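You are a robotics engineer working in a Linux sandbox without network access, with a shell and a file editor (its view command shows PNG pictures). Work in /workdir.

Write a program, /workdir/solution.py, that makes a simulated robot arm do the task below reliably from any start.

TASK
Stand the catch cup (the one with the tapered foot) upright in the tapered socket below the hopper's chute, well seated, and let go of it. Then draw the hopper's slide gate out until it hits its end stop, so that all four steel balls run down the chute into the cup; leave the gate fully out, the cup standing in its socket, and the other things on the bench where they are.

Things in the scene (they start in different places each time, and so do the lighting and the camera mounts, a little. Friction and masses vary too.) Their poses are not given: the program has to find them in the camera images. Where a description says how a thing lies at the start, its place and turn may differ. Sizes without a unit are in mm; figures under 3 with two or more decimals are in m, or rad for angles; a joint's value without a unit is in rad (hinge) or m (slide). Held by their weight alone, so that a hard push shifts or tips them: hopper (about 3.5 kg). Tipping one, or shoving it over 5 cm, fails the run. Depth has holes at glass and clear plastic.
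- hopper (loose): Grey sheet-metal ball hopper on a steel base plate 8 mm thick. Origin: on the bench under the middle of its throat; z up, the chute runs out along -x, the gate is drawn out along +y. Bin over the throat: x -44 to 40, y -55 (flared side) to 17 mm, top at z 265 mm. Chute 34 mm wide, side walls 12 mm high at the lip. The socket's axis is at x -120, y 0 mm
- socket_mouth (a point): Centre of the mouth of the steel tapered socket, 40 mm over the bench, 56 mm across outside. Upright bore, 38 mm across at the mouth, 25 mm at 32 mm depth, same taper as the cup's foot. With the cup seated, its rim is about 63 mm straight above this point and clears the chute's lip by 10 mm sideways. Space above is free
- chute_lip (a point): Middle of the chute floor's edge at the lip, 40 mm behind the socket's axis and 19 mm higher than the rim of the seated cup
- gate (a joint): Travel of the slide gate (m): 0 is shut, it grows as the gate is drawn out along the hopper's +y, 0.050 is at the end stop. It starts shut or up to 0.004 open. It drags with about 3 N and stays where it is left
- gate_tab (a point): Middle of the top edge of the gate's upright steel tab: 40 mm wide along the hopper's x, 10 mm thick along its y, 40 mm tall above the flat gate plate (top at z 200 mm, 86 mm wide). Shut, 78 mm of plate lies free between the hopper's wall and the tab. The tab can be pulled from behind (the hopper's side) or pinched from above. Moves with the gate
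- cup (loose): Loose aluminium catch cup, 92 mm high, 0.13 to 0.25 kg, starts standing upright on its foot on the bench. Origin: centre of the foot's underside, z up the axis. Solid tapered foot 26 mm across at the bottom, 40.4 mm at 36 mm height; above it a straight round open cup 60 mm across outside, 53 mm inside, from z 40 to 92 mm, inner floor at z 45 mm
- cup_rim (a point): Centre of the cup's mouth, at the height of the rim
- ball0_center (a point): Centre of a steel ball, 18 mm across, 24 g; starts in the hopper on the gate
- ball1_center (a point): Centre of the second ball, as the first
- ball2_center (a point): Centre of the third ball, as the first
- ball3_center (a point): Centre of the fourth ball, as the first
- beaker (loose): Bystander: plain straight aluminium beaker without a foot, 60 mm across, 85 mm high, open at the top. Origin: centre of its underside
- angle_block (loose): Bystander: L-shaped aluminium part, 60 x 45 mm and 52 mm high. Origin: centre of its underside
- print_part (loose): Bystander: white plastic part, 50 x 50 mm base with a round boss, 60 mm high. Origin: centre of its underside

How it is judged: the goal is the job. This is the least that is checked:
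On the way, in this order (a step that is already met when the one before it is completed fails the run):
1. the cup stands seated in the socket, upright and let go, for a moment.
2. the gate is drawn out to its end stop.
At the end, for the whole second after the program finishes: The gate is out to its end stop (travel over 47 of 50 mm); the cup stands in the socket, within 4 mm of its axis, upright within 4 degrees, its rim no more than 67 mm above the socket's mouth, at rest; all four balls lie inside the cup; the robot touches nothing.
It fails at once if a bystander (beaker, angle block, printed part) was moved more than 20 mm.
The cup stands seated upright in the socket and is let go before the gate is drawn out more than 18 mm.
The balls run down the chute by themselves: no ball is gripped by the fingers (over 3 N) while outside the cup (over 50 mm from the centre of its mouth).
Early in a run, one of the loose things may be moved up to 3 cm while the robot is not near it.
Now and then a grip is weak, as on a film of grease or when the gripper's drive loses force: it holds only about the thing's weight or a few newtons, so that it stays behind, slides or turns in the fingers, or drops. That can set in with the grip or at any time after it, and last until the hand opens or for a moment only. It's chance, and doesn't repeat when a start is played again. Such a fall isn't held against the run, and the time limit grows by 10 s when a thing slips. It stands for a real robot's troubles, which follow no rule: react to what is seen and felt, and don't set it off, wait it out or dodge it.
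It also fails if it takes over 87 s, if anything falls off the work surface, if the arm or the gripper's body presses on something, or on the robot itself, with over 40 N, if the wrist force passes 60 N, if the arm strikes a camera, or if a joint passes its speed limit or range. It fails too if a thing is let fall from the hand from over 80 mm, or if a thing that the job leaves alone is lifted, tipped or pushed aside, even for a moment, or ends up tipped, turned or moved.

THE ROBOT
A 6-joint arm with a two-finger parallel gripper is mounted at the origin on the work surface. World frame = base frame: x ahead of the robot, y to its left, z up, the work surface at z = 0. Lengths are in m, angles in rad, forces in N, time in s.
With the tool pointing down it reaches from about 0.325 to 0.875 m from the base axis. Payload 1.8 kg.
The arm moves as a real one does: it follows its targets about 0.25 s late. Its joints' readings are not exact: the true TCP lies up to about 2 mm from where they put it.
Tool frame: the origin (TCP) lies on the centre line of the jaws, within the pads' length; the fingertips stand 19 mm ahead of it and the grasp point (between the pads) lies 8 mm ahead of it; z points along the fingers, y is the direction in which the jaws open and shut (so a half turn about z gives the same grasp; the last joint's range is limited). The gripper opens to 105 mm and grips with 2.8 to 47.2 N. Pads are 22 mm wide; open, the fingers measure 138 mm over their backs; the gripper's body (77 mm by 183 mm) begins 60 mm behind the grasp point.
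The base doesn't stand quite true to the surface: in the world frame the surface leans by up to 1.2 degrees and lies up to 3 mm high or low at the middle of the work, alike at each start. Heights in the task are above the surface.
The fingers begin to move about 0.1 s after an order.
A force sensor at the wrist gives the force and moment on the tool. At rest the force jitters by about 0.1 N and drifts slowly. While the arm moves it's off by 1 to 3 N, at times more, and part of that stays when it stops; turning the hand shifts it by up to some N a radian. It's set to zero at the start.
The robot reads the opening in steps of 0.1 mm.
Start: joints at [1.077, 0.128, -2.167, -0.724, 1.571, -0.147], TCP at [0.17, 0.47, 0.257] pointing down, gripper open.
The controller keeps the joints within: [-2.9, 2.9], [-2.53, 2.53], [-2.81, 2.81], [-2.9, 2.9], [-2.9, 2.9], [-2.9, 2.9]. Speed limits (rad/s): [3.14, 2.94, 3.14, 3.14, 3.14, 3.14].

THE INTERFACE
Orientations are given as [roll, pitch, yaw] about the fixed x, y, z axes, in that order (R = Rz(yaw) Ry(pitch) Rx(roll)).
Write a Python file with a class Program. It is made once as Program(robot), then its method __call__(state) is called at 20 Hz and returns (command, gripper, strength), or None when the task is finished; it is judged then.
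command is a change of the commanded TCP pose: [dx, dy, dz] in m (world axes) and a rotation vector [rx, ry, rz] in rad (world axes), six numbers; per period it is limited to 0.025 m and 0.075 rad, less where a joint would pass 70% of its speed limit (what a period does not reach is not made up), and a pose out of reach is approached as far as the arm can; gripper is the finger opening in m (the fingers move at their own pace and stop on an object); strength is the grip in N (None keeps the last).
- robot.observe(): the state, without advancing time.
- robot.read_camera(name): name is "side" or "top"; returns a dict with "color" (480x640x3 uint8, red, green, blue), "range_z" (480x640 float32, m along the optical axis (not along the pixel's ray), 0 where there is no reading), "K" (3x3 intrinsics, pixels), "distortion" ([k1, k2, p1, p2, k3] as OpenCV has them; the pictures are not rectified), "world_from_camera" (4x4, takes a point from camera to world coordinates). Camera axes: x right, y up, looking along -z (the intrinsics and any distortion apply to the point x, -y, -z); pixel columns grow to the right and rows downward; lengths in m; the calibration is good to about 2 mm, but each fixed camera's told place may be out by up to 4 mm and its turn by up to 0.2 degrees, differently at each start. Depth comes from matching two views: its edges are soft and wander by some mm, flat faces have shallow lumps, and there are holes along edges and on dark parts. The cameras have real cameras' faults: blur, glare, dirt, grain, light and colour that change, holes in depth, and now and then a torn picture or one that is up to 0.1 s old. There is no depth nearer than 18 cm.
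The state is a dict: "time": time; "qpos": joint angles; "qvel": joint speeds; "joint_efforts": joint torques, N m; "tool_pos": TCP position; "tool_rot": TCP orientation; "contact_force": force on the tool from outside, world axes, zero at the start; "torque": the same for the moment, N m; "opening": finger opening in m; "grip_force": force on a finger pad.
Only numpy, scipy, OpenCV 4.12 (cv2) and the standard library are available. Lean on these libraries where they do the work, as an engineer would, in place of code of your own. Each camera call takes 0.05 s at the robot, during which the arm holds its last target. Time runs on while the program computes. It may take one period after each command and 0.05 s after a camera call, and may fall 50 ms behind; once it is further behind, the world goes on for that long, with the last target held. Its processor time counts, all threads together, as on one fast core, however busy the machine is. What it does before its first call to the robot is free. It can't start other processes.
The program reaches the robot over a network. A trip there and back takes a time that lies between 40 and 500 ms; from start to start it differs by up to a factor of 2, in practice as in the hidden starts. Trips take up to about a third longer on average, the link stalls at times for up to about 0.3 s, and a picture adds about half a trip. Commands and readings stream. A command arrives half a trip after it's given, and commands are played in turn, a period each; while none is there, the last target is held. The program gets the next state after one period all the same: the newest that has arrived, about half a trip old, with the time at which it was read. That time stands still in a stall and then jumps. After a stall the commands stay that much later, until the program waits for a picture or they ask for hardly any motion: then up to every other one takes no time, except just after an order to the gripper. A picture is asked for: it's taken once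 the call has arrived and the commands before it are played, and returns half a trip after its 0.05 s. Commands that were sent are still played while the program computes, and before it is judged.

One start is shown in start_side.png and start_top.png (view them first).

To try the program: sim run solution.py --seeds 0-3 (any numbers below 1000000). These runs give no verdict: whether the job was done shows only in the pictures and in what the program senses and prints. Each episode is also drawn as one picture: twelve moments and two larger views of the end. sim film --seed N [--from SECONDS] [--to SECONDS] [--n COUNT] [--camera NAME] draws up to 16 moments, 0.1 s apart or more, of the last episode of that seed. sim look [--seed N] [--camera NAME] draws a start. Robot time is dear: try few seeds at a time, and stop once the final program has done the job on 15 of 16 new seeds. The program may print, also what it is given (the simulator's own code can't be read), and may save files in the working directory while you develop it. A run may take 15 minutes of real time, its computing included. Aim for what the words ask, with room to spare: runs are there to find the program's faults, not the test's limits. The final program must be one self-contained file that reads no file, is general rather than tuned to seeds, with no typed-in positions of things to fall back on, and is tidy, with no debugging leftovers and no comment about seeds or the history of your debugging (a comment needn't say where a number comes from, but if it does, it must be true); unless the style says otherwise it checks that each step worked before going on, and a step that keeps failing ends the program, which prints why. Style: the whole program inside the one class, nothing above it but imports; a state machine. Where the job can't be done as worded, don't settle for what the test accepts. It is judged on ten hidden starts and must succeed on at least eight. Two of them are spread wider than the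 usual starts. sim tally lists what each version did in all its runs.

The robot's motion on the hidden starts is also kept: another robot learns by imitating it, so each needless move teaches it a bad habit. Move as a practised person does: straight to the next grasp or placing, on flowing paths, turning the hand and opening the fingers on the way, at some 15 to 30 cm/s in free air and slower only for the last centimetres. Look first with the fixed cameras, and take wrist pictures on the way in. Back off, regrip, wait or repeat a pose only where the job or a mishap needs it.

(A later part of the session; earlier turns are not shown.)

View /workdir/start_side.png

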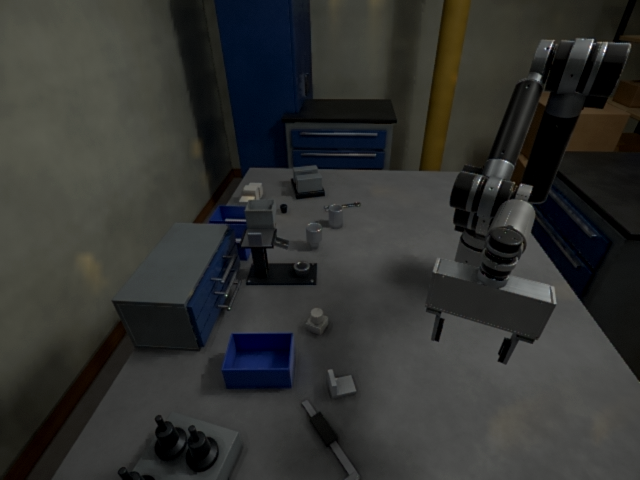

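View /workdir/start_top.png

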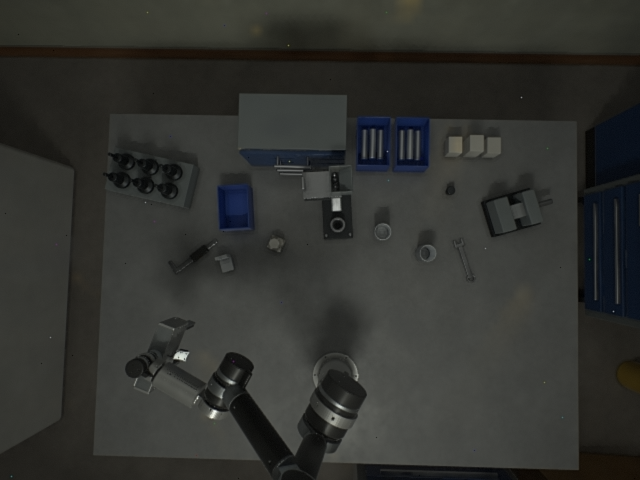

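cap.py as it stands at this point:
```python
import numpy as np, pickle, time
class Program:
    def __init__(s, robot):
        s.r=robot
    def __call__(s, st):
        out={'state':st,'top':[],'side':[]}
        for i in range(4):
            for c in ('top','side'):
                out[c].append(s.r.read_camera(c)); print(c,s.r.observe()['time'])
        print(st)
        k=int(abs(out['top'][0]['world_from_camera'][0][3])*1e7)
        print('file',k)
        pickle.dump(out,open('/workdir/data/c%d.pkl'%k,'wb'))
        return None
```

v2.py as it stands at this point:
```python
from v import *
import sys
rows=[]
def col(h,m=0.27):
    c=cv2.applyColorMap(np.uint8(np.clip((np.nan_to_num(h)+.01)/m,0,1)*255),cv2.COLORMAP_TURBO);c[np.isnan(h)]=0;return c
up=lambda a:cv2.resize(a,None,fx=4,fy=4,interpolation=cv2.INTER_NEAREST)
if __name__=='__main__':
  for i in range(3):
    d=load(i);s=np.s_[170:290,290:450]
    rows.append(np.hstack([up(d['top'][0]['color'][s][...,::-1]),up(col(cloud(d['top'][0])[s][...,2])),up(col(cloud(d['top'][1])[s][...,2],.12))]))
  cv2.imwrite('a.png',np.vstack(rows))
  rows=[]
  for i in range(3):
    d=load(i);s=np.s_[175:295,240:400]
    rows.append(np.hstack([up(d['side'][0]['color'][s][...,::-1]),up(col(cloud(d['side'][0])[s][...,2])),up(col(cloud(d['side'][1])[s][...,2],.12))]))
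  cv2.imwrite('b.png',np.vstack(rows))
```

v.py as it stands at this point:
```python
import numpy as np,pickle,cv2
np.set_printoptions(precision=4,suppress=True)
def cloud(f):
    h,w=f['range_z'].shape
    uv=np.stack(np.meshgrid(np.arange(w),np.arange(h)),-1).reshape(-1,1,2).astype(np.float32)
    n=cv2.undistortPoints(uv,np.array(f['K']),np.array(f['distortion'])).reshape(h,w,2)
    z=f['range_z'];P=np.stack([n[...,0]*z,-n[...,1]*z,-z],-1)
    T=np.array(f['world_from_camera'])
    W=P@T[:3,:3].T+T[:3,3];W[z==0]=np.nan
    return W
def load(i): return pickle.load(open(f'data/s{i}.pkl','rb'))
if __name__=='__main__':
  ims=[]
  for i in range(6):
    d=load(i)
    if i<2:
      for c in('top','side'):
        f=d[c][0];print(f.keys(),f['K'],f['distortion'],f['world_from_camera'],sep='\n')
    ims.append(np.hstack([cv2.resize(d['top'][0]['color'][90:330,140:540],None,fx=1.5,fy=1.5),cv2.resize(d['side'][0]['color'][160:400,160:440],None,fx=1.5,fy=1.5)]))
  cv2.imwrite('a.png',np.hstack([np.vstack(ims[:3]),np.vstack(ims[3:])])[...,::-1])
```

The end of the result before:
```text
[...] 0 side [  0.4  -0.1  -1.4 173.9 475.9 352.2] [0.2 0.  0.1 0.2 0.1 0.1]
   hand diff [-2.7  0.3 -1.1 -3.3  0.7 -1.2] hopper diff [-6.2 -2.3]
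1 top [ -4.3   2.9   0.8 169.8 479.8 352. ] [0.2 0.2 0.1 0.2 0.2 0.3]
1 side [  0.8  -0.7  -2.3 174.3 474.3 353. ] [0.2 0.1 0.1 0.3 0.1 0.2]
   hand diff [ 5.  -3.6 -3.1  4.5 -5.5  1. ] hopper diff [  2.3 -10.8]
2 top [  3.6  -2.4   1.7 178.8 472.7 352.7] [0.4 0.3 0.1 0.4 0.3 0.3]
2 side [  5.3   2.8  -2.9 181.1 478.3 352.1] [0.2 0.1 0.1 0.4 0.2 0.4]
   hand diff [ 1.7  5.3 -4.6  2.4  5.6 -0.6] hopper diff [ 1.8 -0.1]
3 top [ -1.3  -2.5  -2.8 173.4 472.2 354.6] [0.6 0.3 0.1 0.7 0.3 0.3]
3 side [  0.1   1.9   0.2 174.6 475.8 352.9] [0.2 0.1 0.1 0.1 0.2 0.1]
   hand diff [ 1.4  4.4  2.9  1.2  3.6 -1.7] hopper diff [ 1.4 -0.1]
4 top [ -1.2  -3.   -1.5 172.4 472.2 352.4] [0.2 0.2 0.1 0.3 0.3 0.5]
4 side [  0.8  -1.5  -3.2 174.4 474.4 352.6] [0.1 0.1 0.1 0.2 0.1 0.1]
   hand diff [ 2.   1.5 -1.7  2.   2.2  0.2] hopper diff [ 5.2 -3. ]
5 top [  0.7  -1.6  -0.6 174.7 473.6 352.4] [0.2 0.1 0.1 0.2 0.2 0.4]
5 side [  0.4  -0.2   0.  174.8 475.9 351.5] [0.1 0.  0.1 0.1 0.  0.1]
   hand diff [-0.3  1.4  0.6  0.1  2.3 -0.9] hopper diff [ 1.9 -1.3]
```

```bash
cd /workdir; cat > cap.py <<'E'
import numpy as np, pickle, time
class Program:
    def __init__(s, robot):
        s.r=robot;s.out={'top':[],'side':[],'t':[]};s.n=0
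    def __call__(s, st):
        out=s.out
        if s.n==0: out['state']=st;out['side'].append(s.r.read_camera('side'))
        if s.n%8==0: out['top'].append(s.r.read_camera('top'));out['t'].append(s.r.observe()['time'])
        s.n+=1
        if st['time']<6.5: return np.zeros(6),.105,None
        k=int(abs(out['top'][0]['world_from_camera'][0][3])*1e7)
        print('file',k)
        pickle.dump(out,open('/workdir/data/c%d.pkl'%k,'wb'))
E
sim run cap.py --seeds 6-15 > o.txt; i=6; for k in $(grep file o.txt|awk '{print $2}'); do mv data/c$k.pkl data/s$i.pkl; i=$((i+1)); done
cat > v5.py <<'E'
from v2 import *
ims=[]
for i in range(6,16):
    d=load(i);Z=[f['range_z'] for f in d['top']]
    print(i,[(round(t,1),int(cv2.erode(np.uint8((abs(a-b)>.025)&(a>0)&(b>0))[130:330,150:500],np.ones((2,2))).sum())) for t,a,b in zip(d['t'][1:],Z,Z[1:])])
    ims.append(cv2.resize(d['top'][-1]['color'][110:310,190:510],None,fx=2,fy=2))
ims+=[ims[0]*0]*2
cv2.imwrite('a.png',np.vstack([np.hstack(ims[k:k+3]) for k in(0,3,6,9)])[...,::-1])
E
python3 v5.py
```

View /workdir/a.png

```text
6 [(1.0, 1), (1.6, 3), (2.2, 0), (2.8, 1), (3.4, 0), (4.0, 2), (4.7, 0), (5.3, 0), (5.9, 0), (6.5, 0)]
7 [(0.8, 0), (1.4, 1), (2.0, 0), (2.5, 3), (3.1, 0), (3.6, 0), (4.2, 0), (4.8, 0), (5.3, 0), (5.9, 0), (6.5, 1)]
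8 [(1.0, 2), (1.6, 1), (2.2, 1), (2.9, 0), (3.5, 1), (4.1, 0), (4.7, 0), (5.3, 0), (5.9, 1), (6.5, 3)]
9 [(0.8, 0), (1.4, 0), (1.9, 1), (2.5, 0), (3.0, 0), (3.6, 0), (4.1, 2), (4.7, 1), (5.2, 0), (5.8, 0), (6.4, 2)]
10 [(0.9, 0), (1.5, 0), (2.0, 0), (2.6, 0), (3.2, 0), (3.8, 0), (4.4, 0), (5.0, 0), (5.5, 3), (6.1, 0), (6.7, 1)]
11 [(1.0, 0), (1.6, 1), (2.3, 0), (2.9, 3), (3.5, 0), (4.2, 0), (4.8, 4), (5.4, 0), (6.0, 0), (6.7, 0)]
12 [(1.0, 1), (1.6, 0), (2.2, 0), (2.8, 0), (3.4, 0), (4.0, 0), (4.6, 0), (5.2, 0), (5.8, 1), (6.4, 0)]
13 [(0.9, 0), (1.5, 5), (2.0, 2), (2.6, 1), (3.2, 1), (3.8, 0), (4.3, 0), (4.9, 0), (5.5, 1), (6.1, 0), (6.7, 0)]
14 [(1.0, 0), (1.6, 1), (2.2, 2), (2.9, 0), (3.5, 0), (4.1, 0), (4.8, 1), (5.4, 0), (6.0, 2), (6.7, 1)]
15 [(0.9, 0), (1.4, 0), (2.0, 0), (2.6, 0), (3.2, 0), (3.8, 3), (4.3, 1), (4.9, 1), (5.5, 3), (6.1, 0), (6.6, 0)]
```

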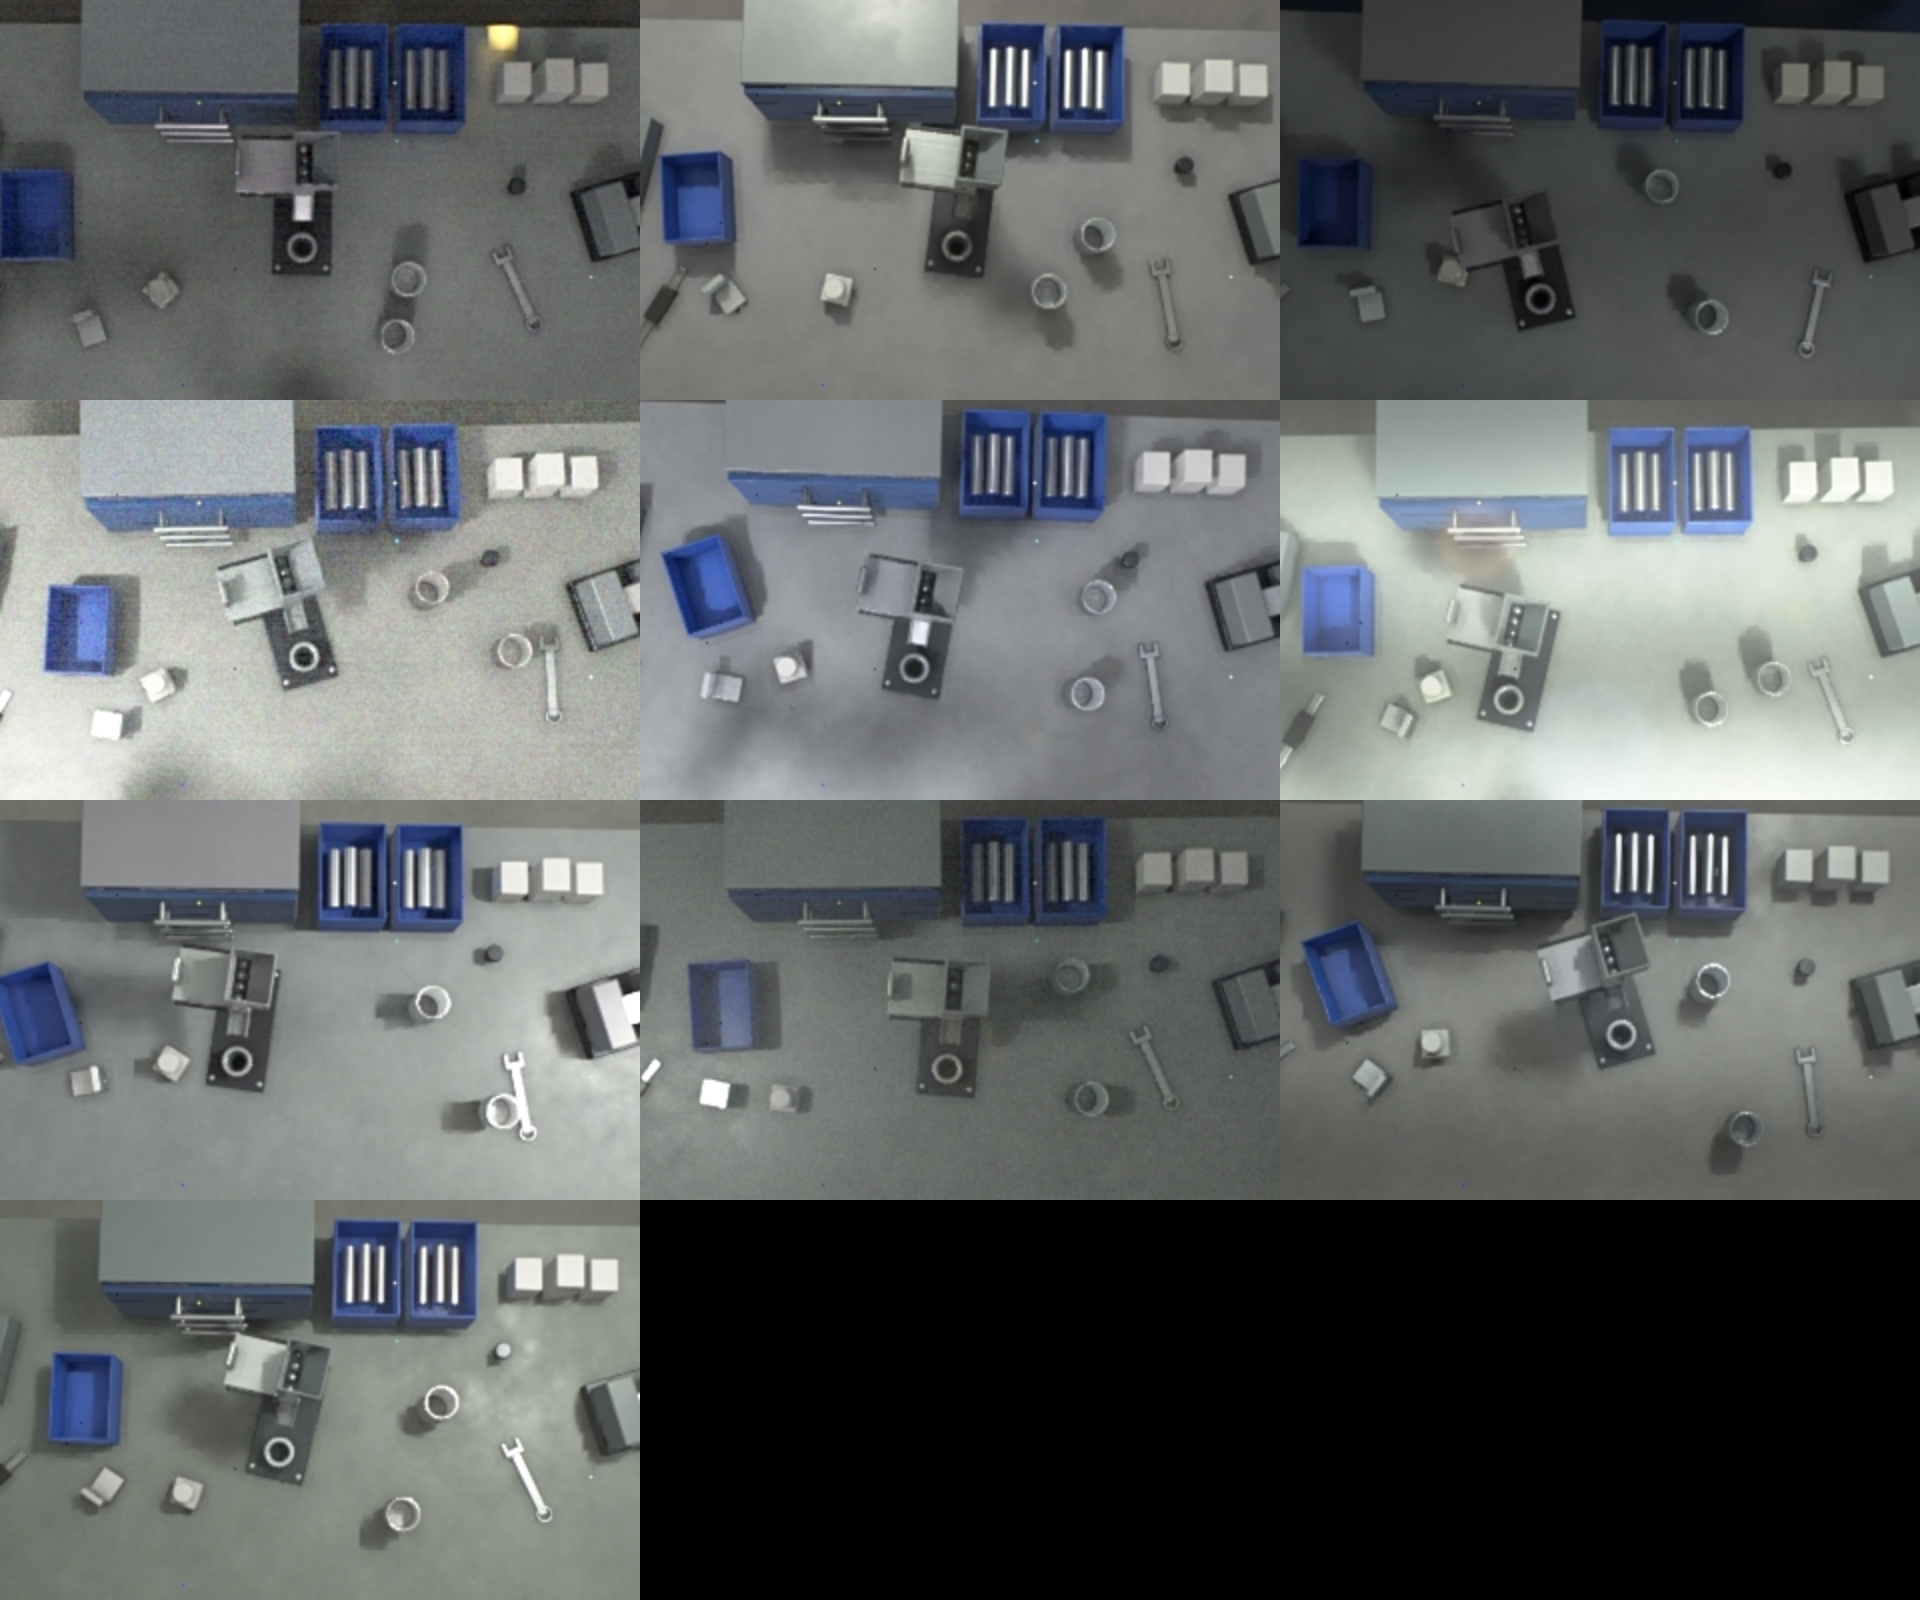

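```bash
cd /workdir; ls . data; cat > v6.py <<'E'
from v2 import *
for i in range(6,16):
    d=load(i);Z=[f['range_z'] for f in d['top']];a=Z[0]
    print(i,[int(cv2.erode(np.uint8((abs(a-b)>.025)&(a>0)&(b>0))[130:330,150:500],np.ones((2,2))).sum()) for b in Z[1:]],[int((b[130:330,150:500]==0).sum()) for b in Z])
E
python3 v6.py; python3 -c "import scipy,numpy;print(scipy.__version__,numpy.__version__)"; sim tally
```

```text
.:
a.png
b.png
cap.py
data
o.txt
p1.py
p2.py
pics
start_side.png
start_top.png
v.py
v2.py
v3.py
v4.py
v5.py

data:
s0.pkl
s1.pkl
s10.pkl
s11.pkl
s12.pkl
s13.pkl
s14.pkl
s15.pkl
s2.pkl
s3.pkl
s4.pkl
s5.pkl
s6.pkl
s7.pkl
s8.pkl
s9.pkl
6 [1, 0, 0, 1, 0, 0, 0, 0, 0, 0] [1435, 1553, 1406, 1460, 1630, 1334, 1293, 1541, 1369, 1366, 1487]
7 [0, 0, 1, 2, 1, 0, 0, 1, 1, 1, 0] [1444, 1368, 1347, 1235, 1473, 1377, 1457, 1363, 1301, 1276, 1518, 1304]
8 [2, 0, 0, 1, 3, 0, 0, 0, 0, 0] [1411, 1496, 1754, 1708, 1554, 1602, 1728, 1624, 1596, 1547, 1621]
9 [0, 3, 2, 2, 1, 0, 1, 2, 0, 4, 0] [1185, 1475, 1204, 1772, 1137, 1417, 1298, 1475, 1452, 1341, 1258, 1370]
10 [0, 0, 0, 0, 0, 0, 1, 1, 0, 0, 0] [1333, 1227, 1133, 1156, 1137, 1246, 1279, 1111, 1238, 1234, 1157, 1267]
11 [0, 0, 0, 0, 1, 0, 2, 1, 1, 0] [3410, 2617, 2522, 4394, 4134, 4217, 3500, 3221, 3042, 4013, 3184]
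12 [1, 1, 0, 0, 0, 0, 0, 0, 0, 0] [1389, 1308, 1342, 1381, 1259, 1254, 1139, 1255, 1351, 1327, 1160]
13 [0, 0, 0, 0, 0, 4, 0, 0, 0, 3, 0] [1238, 1124, 1309, 1276, 1408, 1253, 1367, 1208, 1223, 1123, 1369, 1198]
14 [0, 0, 0, 0, 0, 1, 0, 2, 1, 0] [1159, 1073, 1284, 1086, 1115, 1171, 1107, 1187, 1321, 1127, 1101]
15 [0, 0, 0, 1, 3, 3, 2, 1, 0, 1, 1] [1256, 1358, 1217, 1276, 1205, 1402, 1217, 1359, 1264, 1444, 1269, 1319]
1.16.1 2.3.5
version 1, cap.py: 6 runs, on seeds 0-5; peak wrist force 0 N, highest fall 0 mm, largest shift of a thing to be left alone 0 mm
version 2, cap.py: 10 runs, on seeds 6-15; peak wrist force 0 N, highest fall 0 mm, largest shift of a thing to be left alone 0 mm
The program as it stands hasn't run.
```

```bash
cd /workdir; cat > solution.py <<'E'
import itertools

import cv2
import numpy as np
from scipy import ndimage
from scipy.interpolate import BSpline
from scipy.optimize import least_squares
from scipy.spatial.transform import Rotation


class Program:
    """Seats the catch cup in the hopper's socket, then draws the slide gate out.

    A state machine: each state is a generator that moves the target pose, yields once per
    control period and returns the next state. Poses are in the bench frame (the world frame
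    levelled to the work surface), in m and rad; the shape tables are in mm.
    """

    PERIOD = 0.05
    MAX_TRIES = 4
    UP = np.array([0.0, 0.0, 1.0])

    # Motion
    SPEED, SLOW, ACCELERATION, TURN_SPEED = 0.28, 0.08, 0.7, 1.1
    OPEN, GRIP = 0.100, 35.0
    BUMP = 10.0

    # Shapes: profiles (radius, z) of round things and boxes (low corner, high corner)
    CUP = [(0, 0), (13, 0), (20.2, 36), (30, 40), (30, 92), (26.5, 92), (26.5, 45), (0, 45)]
    SOCKET = [(0, -20), (28, -20), (28, 40), (19, 40), (12.5, 8), (0, 8)]
    BIN = ((-44, -55, 200), (40, 17, 265))
    PLATE = ((-48, 0, 194), (48, 105, 200))
    TAB = ((-20, 95, 200), (20, 105, 240))
    CHUTE = ((-80, -17, 120), (-40, 17, 130))
    CHUTE_SLOPE = 0.3
    HAND = ((-20, -91.5, -155), (20, 91.5, -72))
    SOCKET_AXIS = np.array([-0.120, 0.0, 0.0])
    MOUTH_Z, SEAT_Z, HOVER_Z = 0.040, 0.011, 0.068
    GRASP_Z = 0.070

    # Map of the heights of the things on the bench
    MAP_CORNER, MAP_CELL, MAP_SHAPE = np.array([0.0, -0.75]), 0.005, (200, 300)
    LEVELS = np.arange(0.02, 0.29, 0.015)

    def __init__(self, robot):
        self.cup_table = self.profile_table(self.CUP)
        self.socket_table = self.profile_table(self.SOCKET)
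        self.robot = robot
        self.bench = (Rotation.identity(), np.zeros(3))
        self.levelling, self.bias, self.eye = {}, {}, {}
        self.heights = np.zeros(self.MAP_SHAPE)
        self.gaps = None
        self.hopper = None
        self.cup = None
        self.opening, self.strength = 0.105, self.GRIP
        self.failures = {}
        self.state = robot.observe()
        self.target, self.target_turn = self.tcp, self.turn
        self.sent = (self.target, self.target_turn)
        self.machine = self.run()

    def __call__(self, state):
        self.state = state
        try:
            next(self.machine)
        except StopIteration:
            return None
        lean, origin = self.bench
        place, turn = lean.apply(self.target) + origin, lean * self.target_turn
        command = np.r_[place - self.sent[0], (turn * self.sent[1].inv()).as_rotvec()]
        self.sent = (place, turn)
        return command, self.opening, self.strength

    # ------------------------------------------------------------------ states

    def run(self):
        state = self.survey
        while state:
            state = yield from state()

    def retry(self, reason, state):
        """The state that deals with a failed step, or None if it has failed too often."""
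        self.failures[reason] = self.failures.get(reason, 0) + 1
        if self.failures[reason] >= self.MAX_TRIES:
            print(f"Giving up: {reason}.")
            return None
        print(f"Trying again: {reason}.")
        return state

    def survey(self):
        """Find the bench, the hopper, the cup and the obstacles from above."""
        yield
        cloud = self.look("top", at_rest=True)
        if self.hopper is None:
            self.bench = self.levelling["top"]
            self.target, self.target_turn = self.tcp, self.turn
        if not self.find_hopper(cloud):
            return self.retry("the hopper is not to be seen", self.survey)
        if not self.find_cup(cloud):
            return self.retry("the cup is not to be seen", self.survey)
        self.map_obstacles(cloud)
        return self.reach

    def reach(self):
        """Bring the open fingers round the cup, with a last look before the hand hides it."""
        self.opening = self.OPEN
        places, turns = self.route_to_cup()
        hidden = np.flatnonzero(self.hides(places, turns, self.cup + 0.06 * self.UP))
        last = hidden[0] if len(hidden) else 0
        if last > 5:
            if not (yield from self.follow(places[:last], turns[:last], end_speed=0.18)):
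                return self.retry("the hand bumped into something", self.back_off)
            cloud = self.look("top")
            self.track_hopper(cloud)
            self.find_cup(cloud)
            self.map_obstacles(cloud)
            places, turns = self.route_to_cup()
        if not (yield from self.follow(places, turns, start_speed=0.12 * (last > 5), gentle=0.045)):
            return self.retry("the hand bumped into something", self.back_off)
        return self.grip

    def grip(self):
        yield from self.arrive(0.006)
        self.opening, self.strength = 0.04, self.GRIP
        yield
        self.track_hopper(self.look("side"))
        yield from self.wait(1.5, lambda: self.state["grip_force"] > 0.6 * self.GRIP)
        if not self.holds_cup():
            return self.retry("the fingers missed the cup", self.back_off)
        return self.carry

    def carry(self):
        goal = self.on_hopper(self.SOCKET_AXIS + [-0.008, 0, self.HOVER_Z + self.GRASP_Z])
        places, turns = self.route(goal, self.hand_down(self.hopper[2]), lift=0.06, laden=True)
        if not (yield from self.follow(places, turns)):
            return self.retry("the cup bumped into something", self.back_off)
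        return self.seat

    def seat(self):
        yield from self.arrive(0.002)
        cloud = self.look("side", at_rest=True)
        self.track_hopper(cloud)
        foot, axis, count = self.fit_held_cup(cloud)
        goal = self.on_hopper(self.SOCKET_AXIS + [0, 0, self.SEAT_Z]) + self.tcp - foot
        goal[2] = self.SEAT_Z + self.GRASP_Z
        above = goal + 0.04 * self.UP
        path = self.curve([self.target, above + 0.01 * self.UP, above, goal], self.target_turn)
        yield from self.follow(*path, gentle=0.04, slow=0.04)
        yield from self.wait(0.5)
        for _ in range(20):
            if self.force[2] > 3:
                break
            self.target = self.target - 0.0003 * self.UP
            yield
        yield from self.wait(0.5)
        return self.release

    def release(self):
        self.opening = 0.085
        yield from self.wait(1.5, lambda: self.state["opening"] > 0.07)
        return self.hook

    def hook(self):
        way = [(-0.12, 0, 0.16), (-0.12, 0.01, 0.2), (-0.10, 0.06, 0.26), (-0.02, 0.06, 0.245), (0, 0.065, 0.235)]
        places, turns = self.curve([self.target, *self.on_hopper(np.array(way))], self.hand_down(self.hopper[2]))

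        def shut():
            if self.tcp[2] > 0.135:
                self.opening = 0.0
        yield from self.follow(places, turns, stop=shut)
        return self.draw

    def draw(self):
        yield from self.arrive(0.002)
        self.look("side")
        out = self.on_hopper([0, 1, 0]) - self.on_hopper([0, 0, 0])
        rest = self.force
        for _ in range(80):
            if (rest - self.force) @ out > 6:
                break
            self.target = self.target + out * 0.001
            yield
        self.target = self.tcp
        yield from self.wait(0.6)
        self.look("side")
        yield from self.follow(*self.curve([self.target, self.target - 0.02 * out, self.target - 0.02 * out + 0.06 * self.UP], self.target_turn))
        yield from self.wait(0.6)
        self.look("side")
        self.look("top")

    def back_off(self):
        self.opening = self.OPEN
        yield from self.wait(1.0)

    # ------------------------------------------------------------------ readings

    @property
    def tcp(self):
        lean, origin = self.bench
        return lean.inv().apply(self.state["tool_pos"] - origin)

    @property
    def turn(self):
        return self.bench[0].inv() * Rotation.from_euler("xyz", self.state["tool_rot"])

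    @property
    def force(self):
        return self.bench[0].inv().apply(np.array(self.state["contact_force"]))

    def holds_cup(self):
        return abs(self.state["opening"] - 0.060) < 0.004

    # ------------------------------------------------------------------ motion

    def wait(self, seconds, until=lambda: False):
        """Hold the target until a condition is met; False if the time runs out first."""
        for _ in range(round(seconds / self.PERIOD)):
            if until():
                return True
            yield
        return False

    def arrive(self, tolerance):
        yield from self.wait(1.0, lambda: np.linalg.norm(self.tcp - self.target) < tolerance)

    def follow(self, places, turns, start_speed=0.0, end_speed=0.0, gentle=0.0, slow=SLOW, stop=lambda: False):
        """Run along a path, slowly over its last `gentle` metres; False if stopped or bumped."""
        spins = (turns * turns[0].inv()).as_rotvec()
        steps = np.maximum(np.linalg.norm(np.diff(places, axis=0), axis=1),
                           np.linalg.norm(np.diff(spins, axis=0), axis=1) * self.SPEED / self.TURN_SPEED)
        along = np.r_[0, np.cumsum(steps + 1e-9)]
        done, speed, rest = 0.0, start_speed, self.force
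        while done < along[-1]:
            left = along[-1] - done
            speed = min(speed + self.ACCELERATION * self.PERIOD, self.SPEED,
                        np.sqrt(end_speed ** 2 + 1.5 * self.ACCELERATION * left))
            if gentle:
                speed = min(speed, np.sqrt(slow ** 2 + 1.5 * self.ACCELERATION * max(left - gentle, 0)))
            done += speed * self.PERIOD
            pose = np.array([np.interp(done, along, column) for column in np.c_[places, spins].T])
            self.target, self.target_turn = pose[:3], Rotation.from_rotvec(pose[3:]) * turns[0]
            yield
            if stop() or np.linalg.norm(self.force - rest) > self.BUMP:
                return False
        return True

    def curve(self, corners, turn, turning=(0.0, 1.0), count=60):
        """A smooth path guided by corner points; the hand turns over the given share of it."""
        degree = min(2, len(corners) - 1)
        knots = np.r_[[0] * degree, np.linspace(0, 1, len(corners) - degree + 1), [1] * degree]
        places = BSpline(knots, np.array(corners), degree)(np.linspace(0, 1, count))
        along = np.r_[0, np.cumsum(np.linalg.norm(np.diff(places, axis=0), axis=1) + 1e-9)]
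        share = np.interp(along / along[-1], turning, (0, 1))
        spin = (turn * self.target_turn.inv()).as_rotvec()
        return places, Rotation.from_rotvec(np.outer(share ** 2 * (3 - 2 * share), spin)) * self.target_turn

    # ------------------------------------------------------------------ planning

    @staticmethod
    def hand_down(yaw):
        return Rotation.from_euler("z", yaw) * Rotation.from_euler("x", np.pi)

    def on_hopper(self, points):
        """Points of the hopper's own frame in the bench frame."""
        x, y, yaw = self.hopper
        return Rotation.from_euler("z", yaw).apply(points - self.SOCKET_AXIS) + [x, y, 0]

    def route_to_cup(self):
        """The path to the grasp that has room for the hand and needs the least turning."""
        goal = self.cup + self.GRASP_Z * self.UP
        yaws = self.hopper[2] + np.radians(np.arange(-110, 111, 10))
        turns = self.hand_down(yaws)
        crowding = sum(self.crowding(np.tile(goal + rise * self.UP, (len(yaws), 1)), turns) for rise in (0, 0.05))
        turning = abs(yaws - self.hopper[2]) + 0.6 * (turns * self.target_turn.inv()).magnitude()
        return self.route(goal, turns[int(np.argmin(5 * crowding + turning))], drop=0.06)

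    def route(self, goal, turn, lift=0.0, drop=0.0, laden=False):
        """The shortest roomy path to a pose; it starts and ends vertically by lift and drop."""
        head = [self.target] + [self.target + lift * self.UP * k for k in (0.5, 1.2) if lift]
        tail = [goal + drop * self.UP * k for k in (1.7, 0.7) if drop] + [goal]
        chord = tail[0] - head[-1]
        aside = np.cross(self.UP, chord) / (np.linalg.norm(chord[:2]) + 1e-9)
        turning = (0.15 if lift else 0.0, 0.85 if drop else 1.0)
        detours = itertools.product((0.35, 0.65), (0, 0.05, -0.05, 0.1, -0.1, 0.17, -0.17), (0, 0.06, 0.14))
        ways = [head + tail] + [head + [head[-1] + share * chord + out * aside + rise * self.UP] + tail
                                for share, out, rise in detours]
        lengths = [np.linalg.norm(np.diff(way, axis=0), axis=1).sum() + 0.001 * len(way) for way in ways]
        best, best_cost = None, np.inf
        for index in np.argsort(lengths):
            if lengths[index] >= best_cost:
                break
            crowding = self.crowding(*self.curve(ways[index], turn, turning, count=24), laden)
            cost = lengths[index] + 0.3 * (crowding.max() - crowding[[0, -1]].max()) + 0.5 * crowding.mean()
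            if cost < best_cost:
                best, best_cost = ways[index], cost
        return self.curve(best, turn, turning)

    def spheres(self, places, turns, laden=False):
        """Centres (pose, sphere, xyz) and radii of spheres that cover hand, wrist and load."""
        finger = 1000 * (0.06 if laden else self.opening) / 2 + 7
        hand = [(0, side * finger, z, 13) for side in (-1, 1) for z in (7, -20, -48)]
        hand += [(0, y, z, 27) for y in (-70, -35, 0, 35, 70) for z in (-85, -135)]
        hand += [(-38, 0, -72, 22)]
        if laden:
            hand += [(0, 0, -5, 33), (0, 0, 18, 33), (0, 0, 55, 17)]
        hand = np.array(hand + [(0, 0, -200, 32)]) / 1000
        frames = turns.as_matrix()
        centres = places[:, None] + hand[:, :3] @ frames.transpose(0, 2, 1)
        wrist = centres[:, -1]
        left = np.cross(self.UP, wrist) / np.linalg.norm(wrist[:, :2], axis=1, keepdims=True)
        back = np.cross(left, frames[:, :, 2])
        back /= np.linalg.norm(back, axis=1, keepdims=True)
        link = np.array([(45, 0, 32), (90, 0, 32), (135, 0, 32), (205, 0, 48), (205, -75, 48)]) / 1000
        link_centres = wrist[:, None] + link[:, :2] @ np.stack([back, left], axis=1)
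        return np.concatenate([centres, link_centres], axis=1), np.r_[hand[:, 3], link[:, 2]]

    def crowding(self, places, turns, laden=False):
        """For each pose: 0 with 30 mm of room all round, 1 when touching, more when colliding."""
        centres, radii = self.spheres(places, turns, laden)
        above = np.maximum(centres[..., 2:] - (self.LEVELS + 0.015), 0)
        room = np.sqrt((self.gaps[self.cells(centres)] ** 2 + above ** 2).min(axis=-1)) - radii
        room = np.minimum(room.min(axis=1), np.linalg.norm(places[:, :2], axis=1) - 0.32)
        return np.maximum(1 - room / 0.03, 0) ** 2

    def hides(self, places, turns, point):
        """For each pose: does the hand stand between the top camera and a thing at the point?"""
        centres, radii = self.spheres(places, turns)
        sight = (self.eye["top"] - point) / np.linalg.norm(self.eye["top"] - point)
        return (np.linalg.norm(np.cross(centres - point, sight), axis=-1) < radii + 0.035).any(axis=1)

    # ------------------------------------------------------------------ shapes

    @staticmethod
    def profile_table(profile):
        """Signed distance to a profile, in half-millimetre cells from radius 0 and z -50 mm."""
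        solid = np.zeros((400, 200), np.uint8)
        cv2.fillPoly(solid, [np.int32(np.round(2 * (np.array(profile) + [0, 50])))], 1)
        inside, outside = ndimage.distance_transform_edt(solid), ndimage.distance_transform_edt(1 - solid)
        return np.where(solid, 0.5 - inside, outside - 0.5) / 2000

    @staticmethod
    def to_round(points, table, axis=UP):
        """Signed distance to a round thing that stands at the origin."""
        height = points @ axis
        radius = np.sqrt(np.maximum((points ** 2).sum(axis=-1) - height ** 2, 0))
        return ndimage.map_coordinates(table, [(height + 0.05) * 2000, radius * 2000], order=1, mode="nearest")

    @staticmethod
    def to_box(points, box):
        """Signed distance to a box."""
        low, high = np.array(box) / 1000
        x, y, z = (np.maximum(low[i] - points[..., i], points[..., i] - high[i]) for i in range(3))
        outside = np.sqrt(np.maximum(x, 0) ** 2 + np.maximum(y, 0) ** 2 + np.maximum(z, 0) ** 2)
        return outside + np.minimum(np.maximum(np.maximum(x, y), z), 0)

    def in_hopper(self, points, pose):
        """Bench points in the frame of a hopper at a pose (socket x, socket y, yaw)."""
        return (points - [pose[0], pose[1], 0]) @ Rotation.from_rotvec(pose[2] * self.UP).as_matrix() + self.SOCKET_AXIS

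    def to_hopper(self, points, pose, travel=0.002):
        """Signed distance to the hopper."""
        local = self.in_hopper(points, pose)
        gate = local - [0, travel, 0]
        chute = local - np.outer(local[:, 0] + 0.08, self.CHUTE_SLOPE * self.UP)
        return np.min([self.to_box(local, self.BIN), self.to_box(gate, self.PLATE), self.to_box(gate, self.TAB),
                       self.to_box(chute, self.CHUTE), self.to_round(local - self.SOCKET_AXIS, self.socket_table)],
                      axis=0)

    @staticmethod
    def fit(distance, points, guess, bands=(0.012, 0.006), scale=1.0):
        """Fit a shape, distance(points, parameters); gives the parameters and the points on it."""
        for band in bands:
            near = points[abs(distance(points, guess)) < band]
            if len(near) < 20:
                return guess, near
            guess = least_squares(lambda values: distance(near, values), guess, loss="cauchy",
                                  f_scale=0.002, x_scale=scale, ftol=1e-3, max_nfev=12).x
        return guess, points[abs(distance(points, guess)) < 0.004]

    # ------------------------------------------------------------------ vision

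    def look(self, camera, at_rest=False):
        """A picture as bench points (NaN in holes). With the arm at rest, the place where the
        hand shows in it corrects the camera's told place."""
        picture = self.robot.read_camera(camera)
        self.state = self.robot.observe()
        depth, pose = picture["range_z"], np.array(picture["world_from_camera"])
        if camera not in self.eye:
            pixels = np.indices(depth.shape, np.float32)[::-1].reshape(2, -1).T
            flat = cv2.undistortPoints(pixels[:, None].copy(), np.array(picture["K"]), np.array(picture["distortion"]))[:, 0]
            rays = (np.c_[flat, np.ones(len(flat))] * [1, -1, -1]) @ pose[:3, :3].T
            lean, origin = self.levelling[camera] = self.fit_bench((rays * depth.reshape(-1, 1))[::7] + pose[:3, 3])
            self.rays = getattr(self, "rays", {})
            self.rays[camera] = np.float32(rays @ lean.as_matrix()).reshape(*depth.shape, 3)
            self.eye[camera] = lean.inv().apply(pose[:3, 3] - origin)
            if camera == "top":
                self.bench = (lean, origin)
        cloud = self.rays[camera] * np.where(depth > 0, depth, np.nan)[..., None] + np.float32(self.eye[camera])
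        if at_rest:
            error = self.hand_offset(cloud)
            self.eye[camera] -= error
            cloud -= np.float32(error)
        return cloud

    def fit_bench(self, points):
        """The work surface's lean and origin in the world frame."""
        reach = np.linalg.norm(points[:, :2], axis=1)
        points = points[(abs(points[:, 2]) < 0.03) & (points[:, 0] > 0.2) & (reach < 0.8)]
        terms, flat = np.c_[points[:, :2], np.ones(len(points))], slice(None)
        for band in (0.012, 0.007, 0.005, 0.005):
            plane = np.linalg.lstsq(terms[flat], points[flat, 2], rcond=None)[0]
            flat = abs(terms @ plane - points[:, 2]) < band
        return Rotation.from_rotvec([plane[1], -plane[0], 0]), plane[2] * self.UP

    @staticmethod
    def around(cloud, centre, radius, low, high):
        """The points within an upright cylinder."""
        points = cloud[(cloud[..., 2] > low) & (cloud[..., 2] < high) & (abs(cloud[..., 0] - centre[0]) < radius)]
        return points[np.linalg.norm(points[:, :2] - centre[:2], axis=1) < radius].astype(float)

    def hand_offset(self, cloud):
        """How far from its known place the gripper's body shows; zero if it is hard to see."""
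        tcp, frame = self.tcp, self.turn.as_matrix()
        points = self.around(cloud, tcp, 0.12, tcp[2] + 0.06, tcp[2] + 0.165) - tcp
        offset, matched = self.fit(lambda near, shift: self.to_box((near - shift) @ frame, self.HAND),
                                   points[::1 + len(points) // 1500], np.zeros(3), (0.015, 0.005))
        return offset if len(matched) > 250 and np.linalg.norm(offset) < 0.015 else np.zeros(3)

    def cells(self, points):
        """Map indices of points."""
        index = np.clip((points[..., :2] - self.MAP_CORNER) // self.MAP_CELL, 0, np.array(self.MAP_SHAPE) - 1).astype(int)
        return index[..., 0], index[..., 1]

    def counts(self, points):
        """A map of the number of points in each cell."""
        counts = np.zeros(self.MAP_SHAPE, np.float32)
        np.add.at(counts, self.cells(points), 1)
        return counts

    def find_hopper(self, cloud):
        """Look for the hopper's top, bin and gate plate, among the things of its height."""
        points = cloud[(cloud[..., 2] > 0.19) & (cloud[..., 2] < 0.275)]
        labels, count = ndimage.label(cv2.blur(self.counts(points), (3, 3)) > 0.7)
        owners = labels[self.cells(points)]
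        for label in range(1, count + 1):
            top = points[owners == label]
            if len(top) < 400:
                continue
            centre, sides, angle = cv2.minAreaRect(top[:, :2].copy())
            if not (0.12 < max(sides) < 0.2 and 0.07 < min(sides) < 0.125):
                continue
            yaw = np.radians(angle - 90 * (sides[0] > sides[1]))
            if np.cov(top[:, :2] @ [-np.sin(yaw), np.cos(yaw)], top[:, 2])[0, 1] > 0:
                yaw -= np.copysign(np.pi, yaw)
            socket = Rotation.from_euler("z", yaw).apply(self.SOCKET_AXIS - [0, 0.025, 0])[:2] + centre
            if self.track_hopper(cloud, np.r_[socket, yaw]):
                return True
        return False

    def track_hopper(self, cloud, guess=None):
        """Fit the hopper within some centimetres of its last pose; False if too little shows."""
        guess = self.hopper if guess is None else guess
        points = self.around(cloud, guess, 0.25, 0.018, 0.275)
        points = points[self.to_hopper(points, guess) < 0.04]
        in_hand = self.turn.inv().apply(points - self.tcp)
        points = points[(self.to_box(in_hand, self.HAND) > 0.015) & (np.linalg.norm(in_hand, axis=1) > 0.075)]
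        if len(points) < 600:
            return False
        few = points[::len(points) // 200]

        def misfit(pose):
            return np.minimum(abs(self.to_hopper(few, pose)), 0.01).mean()

        for step in (0.02, 0.01, 0.005):
            guess = min((guess + [x, y, 0] for x, y in itertools.product((0, -step, step), repeat=2)), key=misfit)
        values, matched = self.fit(lambda near, values: self.to_hopper(near, values[:3], values[3]),
                                   points, np.r_[guess, 0.002], scale=[1, 1, 10, 1])
        if len(matched) < 500 or (matched[:, 2] < 0.05).sum() < 30:
            return False
        self.hopper = values[:3]
        return True

    def find_cup(self, cloud):
        """Look for the standing cup: a ring wall round a floor at half its height."""
        points = cloud[(cloud[..., 2] > 0.03) & (cloud[..., 2] < 0.105)].astype(float)
        radius = np.hypot(*np.mgrid[-10:11, -10:11]) * self.MAP_CELL
        disc, ring, outside = radius < 0.018, abs(radius - 0.027) < 0.007, abs(radius - 0.044) < 0.006
        floor = cv2.filter2D(self.counts(points[abs(points[:, 2] - 0.047) < 0.01]), -1, 1.0 * disc - outside)
        wall = cv2.filter2D(self.counts(points[points[:, 2] > 0.058]), -1, 1.0 * ring - disc - outside)
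        score = np.maximum(floor, 0) * np.maximum(wall, 0)
        for _ in range(3):
            cell = np.unravel_index(score.argmax(), score.shape)
            cv2.circle(score, (int(cell[1]), int(cell[0])), 6, 0, -1)
            centre = self.MAP_CORNER + (np.array(cell) + 0.5) * self.MAP_CELL
            near = self.around(points, centre, 0.042, 0.058, 0.105)
            centre, wall_points = self.fit(lambda near, xy: np.linalg.norm(near[:, :2] - xy, axis=1) - 0.027, near, centre)
            inner = self.around(cloud, centre, 0.016, -0.02, 0.105)[:, 2]
            sectors = np.unique(np.arctan2(*(wall_points[:, :2] - centre).T) // (np.pi / 6))
            if len(sectors) >= 8 and len(inner) >= 10 and abs(np.median(inner) - 0.046) < 0.008:
                self.cup = np.r_[centre, 0]
                return True
        return False

    def fit_held_cup(self, cloud):
        """The held cup's foot and axis, and the number of points that show it."""
        tcp = self.tcp
        points = self.around(cloud, tcp, 0.05, self.MOUTH_Z + 0.008, tcp[2] + 0.03)
        local = self.turn.inv().apply(points - tcp)
        points = points[(abs(local[:, 0]) > 0.015) | (local[:, 2] > 0.024)]
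        foot, matched = self.fit(lambda near, foot: self.to_round(near - foot, self.cup_table), points, tcp - self.GRASP_Z * self.UP)
        return foot, self.UP, len(matched)

    def map_obstacles(self, cloud):
        """Update the height map with all that shows but arm and cup, and the gaps at each level."""
        tcp = self.tcp
        raised = cloud[..., 2] > max(tcp[2] - 0.05, 0.105)
        flat = cloud[raised][:, :2]
        share = np.clip(flat @ tcp[:2] / (tcp[:2] @ tcp[:2]), 0, 1)
        arm = np.zeros(raised.shape, np.uint8)
        arm[raised] = np.linalg.norm(flat - np.outer(share, tcp[:2]), axis=1) < 0.15
        points = cloud[(cv2.dilate(arm, np.ones((7, 7))) == 0) & (abs(cloud[..., 2] - 0.135) < 0.155)]
        seen = np.full(self.MAP_SHAPE, -1, np.float32)
        np.maximum.at(seen, self.cells(points), points[:, 2])
        self.heights = np.where(seen > -1, seen, self.heights)
        grid = np.dstack([*(np.indices(self.MAP_SHAPE) + 0.5) * self.MAP_CELL, self.heights]) + [*self.MAP_CORNER, 0]
        self.heights[(np.linalg.norm(grid[..., :2] - self.cup[:2], axis=-1) < 0.045)] = 0
        heights, local = self.heights.copy(), self.in_hopper(grid, self.hopper)[..., :2] * 1000
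        for low, high in (self.BIN, self.PLATE, self.TAB, self.CHUTE):
            under = ((local > low[:2]) & (local < high[:2])).all(axis=-1)
            heights[under] = np.maximum(heights[under], high[2] / 1000)
        self.gaps = self.MAP_CELL * np.dstack([
            np.minimum(cv2.distanceTransform(np.uint8(heights < level), cv2.DIST_L2, 5), 100) for level in self.LEVELS])
E
cat > harness.txt <<'E'

import pickle, time as _t
_P=Program
class _R:
    def __init__(s,r,log): s.r=r;s.log=log
    def observe(s): return s.r.observe()
    def read_camera(s,n):
        f=s.r.read_camera(n);s.log['pics'].append((n,s.log['cur'],s.r.observe(),f));return f
class Program(_P):
    def __init__(s,r):
        np.set_printoptions(precision=1,suppress=True)
        s.log={'pics':[],'st':[],'cur':'','ev':[]};super().__init__(_R(r,s.log))
    def run(s):
        st=s.survey;seq=[]
        while st:
            s.log['cur']=st.__name__;seq.append('%s@%.1f'%(st.__name__,s.state['time']))
            st=yield from st()
        print(' '.join(seq))
    def track_hopper(s,*a,**k):
        r=super().track_hopper(*a,**k);print(' ',s.log['cur'],'hopper',r,s.hopper*[1e3,1e3,57.3] if r else '');return r
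    def find_cup(s,*a,**k):
        r=super().find_cup(*a,**k);print(' ',s.log['cur'],'cup',r,s.cup*1e3 if r else '');return r
    def hand_offset(s,c):
        r=super().hand_offset(c);print(' ',s.log['cur'],'hand',r*1e3);return r
    def fit_held_cup(s,c):
        r=super().fit_held_cup(c);print(' ',s.log['cur'],'held',s.turn.inv().apply(r[0]-s.tcp)*1e3,r[1]*57.3,r[2:]);return r
    def look(s,*a,**k):
        r=super().look(*a,**k);s.log['ev'].append(dict(eye={k:v.copy() for k,v in s.eye.items()},hopper=s.hopper,cup=s.cup));return r
    def __call__(s,st):
        try: r=super().__call__(st)
        except Exception:
            import traceback;print(traceback.format_exc());r=None
        s.log['st'].append((s.log['cur'],st,s.target.copy(),s.tcp,s.force,s.opening))
        if r is None:
            k=int(abs(s.log['pics'][0][3]['world_from_camera'][0][3])*1e7);print('file',k);s.log['hopper']=s.hopper;s.log['bench']=s.bench
            pickle.dump(s.log,open('/workdir/data/c%d.pkl'%k,'wb'))
        return r
E
cat > go.sh <<'E'
cd /workdir; cat solution.py harness.txt $2 > dev.py; sim run dev.py --seeds $1 > o.txt; grep -v -e '^    file' -e printed: o.txt | sed 's/(forces smoothed.*limit)//'
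awk '/^seed/{s=$2;sub(":","",s)} /^    file/{system("mv data/c"$2".pkl data/r"s".pkl")}' o.txt
E
cat > off.py <<'E'
from v import *
import time,sys
from solution import Program
class Fake:
    def __init__(s,st): s.st=st
    def observe(s): return s.st
    def read_camera(s,n): return s.f
if __name__=='__main__':
  np.set_printoptions(precision=1)
  for i in range(16):
    d=load(i);out=[]
    for j,f in enumerate(d['top']):
        r=Fake(d['state']);r.f=f;p=Program(r);T=[time.process_time()];t=lambda:T.append(time.process_time())
        c=p.look('top',True);p.target,p.target_turn=p.tcp,p.turn;t();a=p.find_hopper(c);t();b=p.find_cup(c);t()
        if not(a and b):print('FAIL',i,j,a,b);continue
        out.append(np.r_[p.hopper*[1e3,1e3,57.3],p.cup[:2]*1e3]);q=p;cc=c;TT=T
    p=q;T=TT[:];T[-1]=time.process_time();p.map_obstacles(cc);t();pl,tu=p.route_to_cup();t()
    print(i,np.mean(out,0),np.std(out,0),'yaw',round(tu[-1].as_euler('xyz')[2]*57.3),'crowd %.2f'%p.crowding(pl,tu).max(),np.diff(T)*1e3)
E
OMP_NUM_THREADS=1 OPENBLAS_NUM_THREADS=1 python3 off.py
```

```text
0 [ 453.1  -21.6  -13.4  468.  -344.6] [2.6 1.  1.4 0.4 0.7] yaw 67 crowd 0.10 [47.3 22.8 10.4 27.8  4.1]
1 [ 481.4  -30.6   21.2  647.  -207.7] [1.  0.4 0.3 0.4 0.7] yaw 1 crowd 0.20 [46.  22.1 12.  27.8 16.6]
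2 [ 474.4  -62.1  -11.   611.3 -200.3] [1.3 1.6 0.9 0.4 0.8] yaw 89 crowd 1.52 [40.8 27.4  9.9 27.2 16.8]
3 [ 441.    16.3    6.7  495.6 -223.6] [0.9 1.1 1.4 0.6 0.2] yaw 66 crowd 0.00 [47.3 21.7 10.5 26.7  2.5]
4 [ 496.9   -0.2  -12.2  515.2 -246.8] [0.7 0.8 1.5 0.7 0.6] yaw -10 crowd 0.00 [42.8 25.   9.7 26.2  2.3]
5 [ 434.9  -62.5   -3.4  671.2 -246.2] [0.7 0.3 0.4 0.6 0.8] yaw -13 crowd 0.16 [44.6 17.6  9.8 26.  15.5]
6 [ 553.4  -27.6   -0.   494.  -215.1] [1.  0.7 1.1 0.7 0.5] yaw 0 crowd 0.00 [43.9 26.6 13.2 29.3  2.4]
7 [ 549.1  -24.1   -5.8  470.7 -187.3] [1.1 0.9 1.1 0.8 0.8] yaw -6 crowd 0.00 [39.1 18.9  9.5 26.2  2.1]
8 [ 441.8   41.7   16.5  646.8 -169.8] [1.4 1.5 0.6 0.7 0.8] yaw 17 crowd 0.03 [42.  25.9 13.3 28.7  8.9]
9 [ 528.4  -26.7   13.9  526.1 -400. ] [0.9 1.1 0.5 0.7 0.7] yaw 74 crowd 0.03 [38.7 17.8  9.9 26.2  4.6]
10 [ 477.5   19.    -8.5  613.3 -305.9] [1.5 0.9 1.6 0.4 0.7] yaw 52 crowd 0.13 [42.8 20.3 10.4 26.5  2.3]
11 [ 453.3  131.3  -14.3  487.4 -343.8] [1.  1.4 0.6 0.9 0.8] yaw -15 crowd 0.01 [40.2 14.   9.4 25.9  4.3]
12 [ 517.2   89.1   -8.7  428.1 -382.1] [1.2 1.1 0.7 0.5 0.7] yaw 62 crowd 0.00 [45.8 17.9 10.1 26.4  6.3]
13 [ 499.8  -25.2   -4.   662.8 -248.9] [1.2 3.1 1.4 1.  0.8] yaw -4 crowd 0.36 [44.3 18.1 10.2 26.4 13.9]
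14 [ 546.6  -98.4   17.3  382.7 -319.6] [0.6 0.6 0.3 0.6 0.6] yaw 67 crowd 0.00 [45.2 20.3  9.8 26.   7.4]
15 [ 524.9   41.8  -11.6  413.3 -179.8] [1.  2.9 1.  0.6 0.9] yaw -11 crowd 0.00 [42.6 22.6  9.8 26.3  3.8]
```

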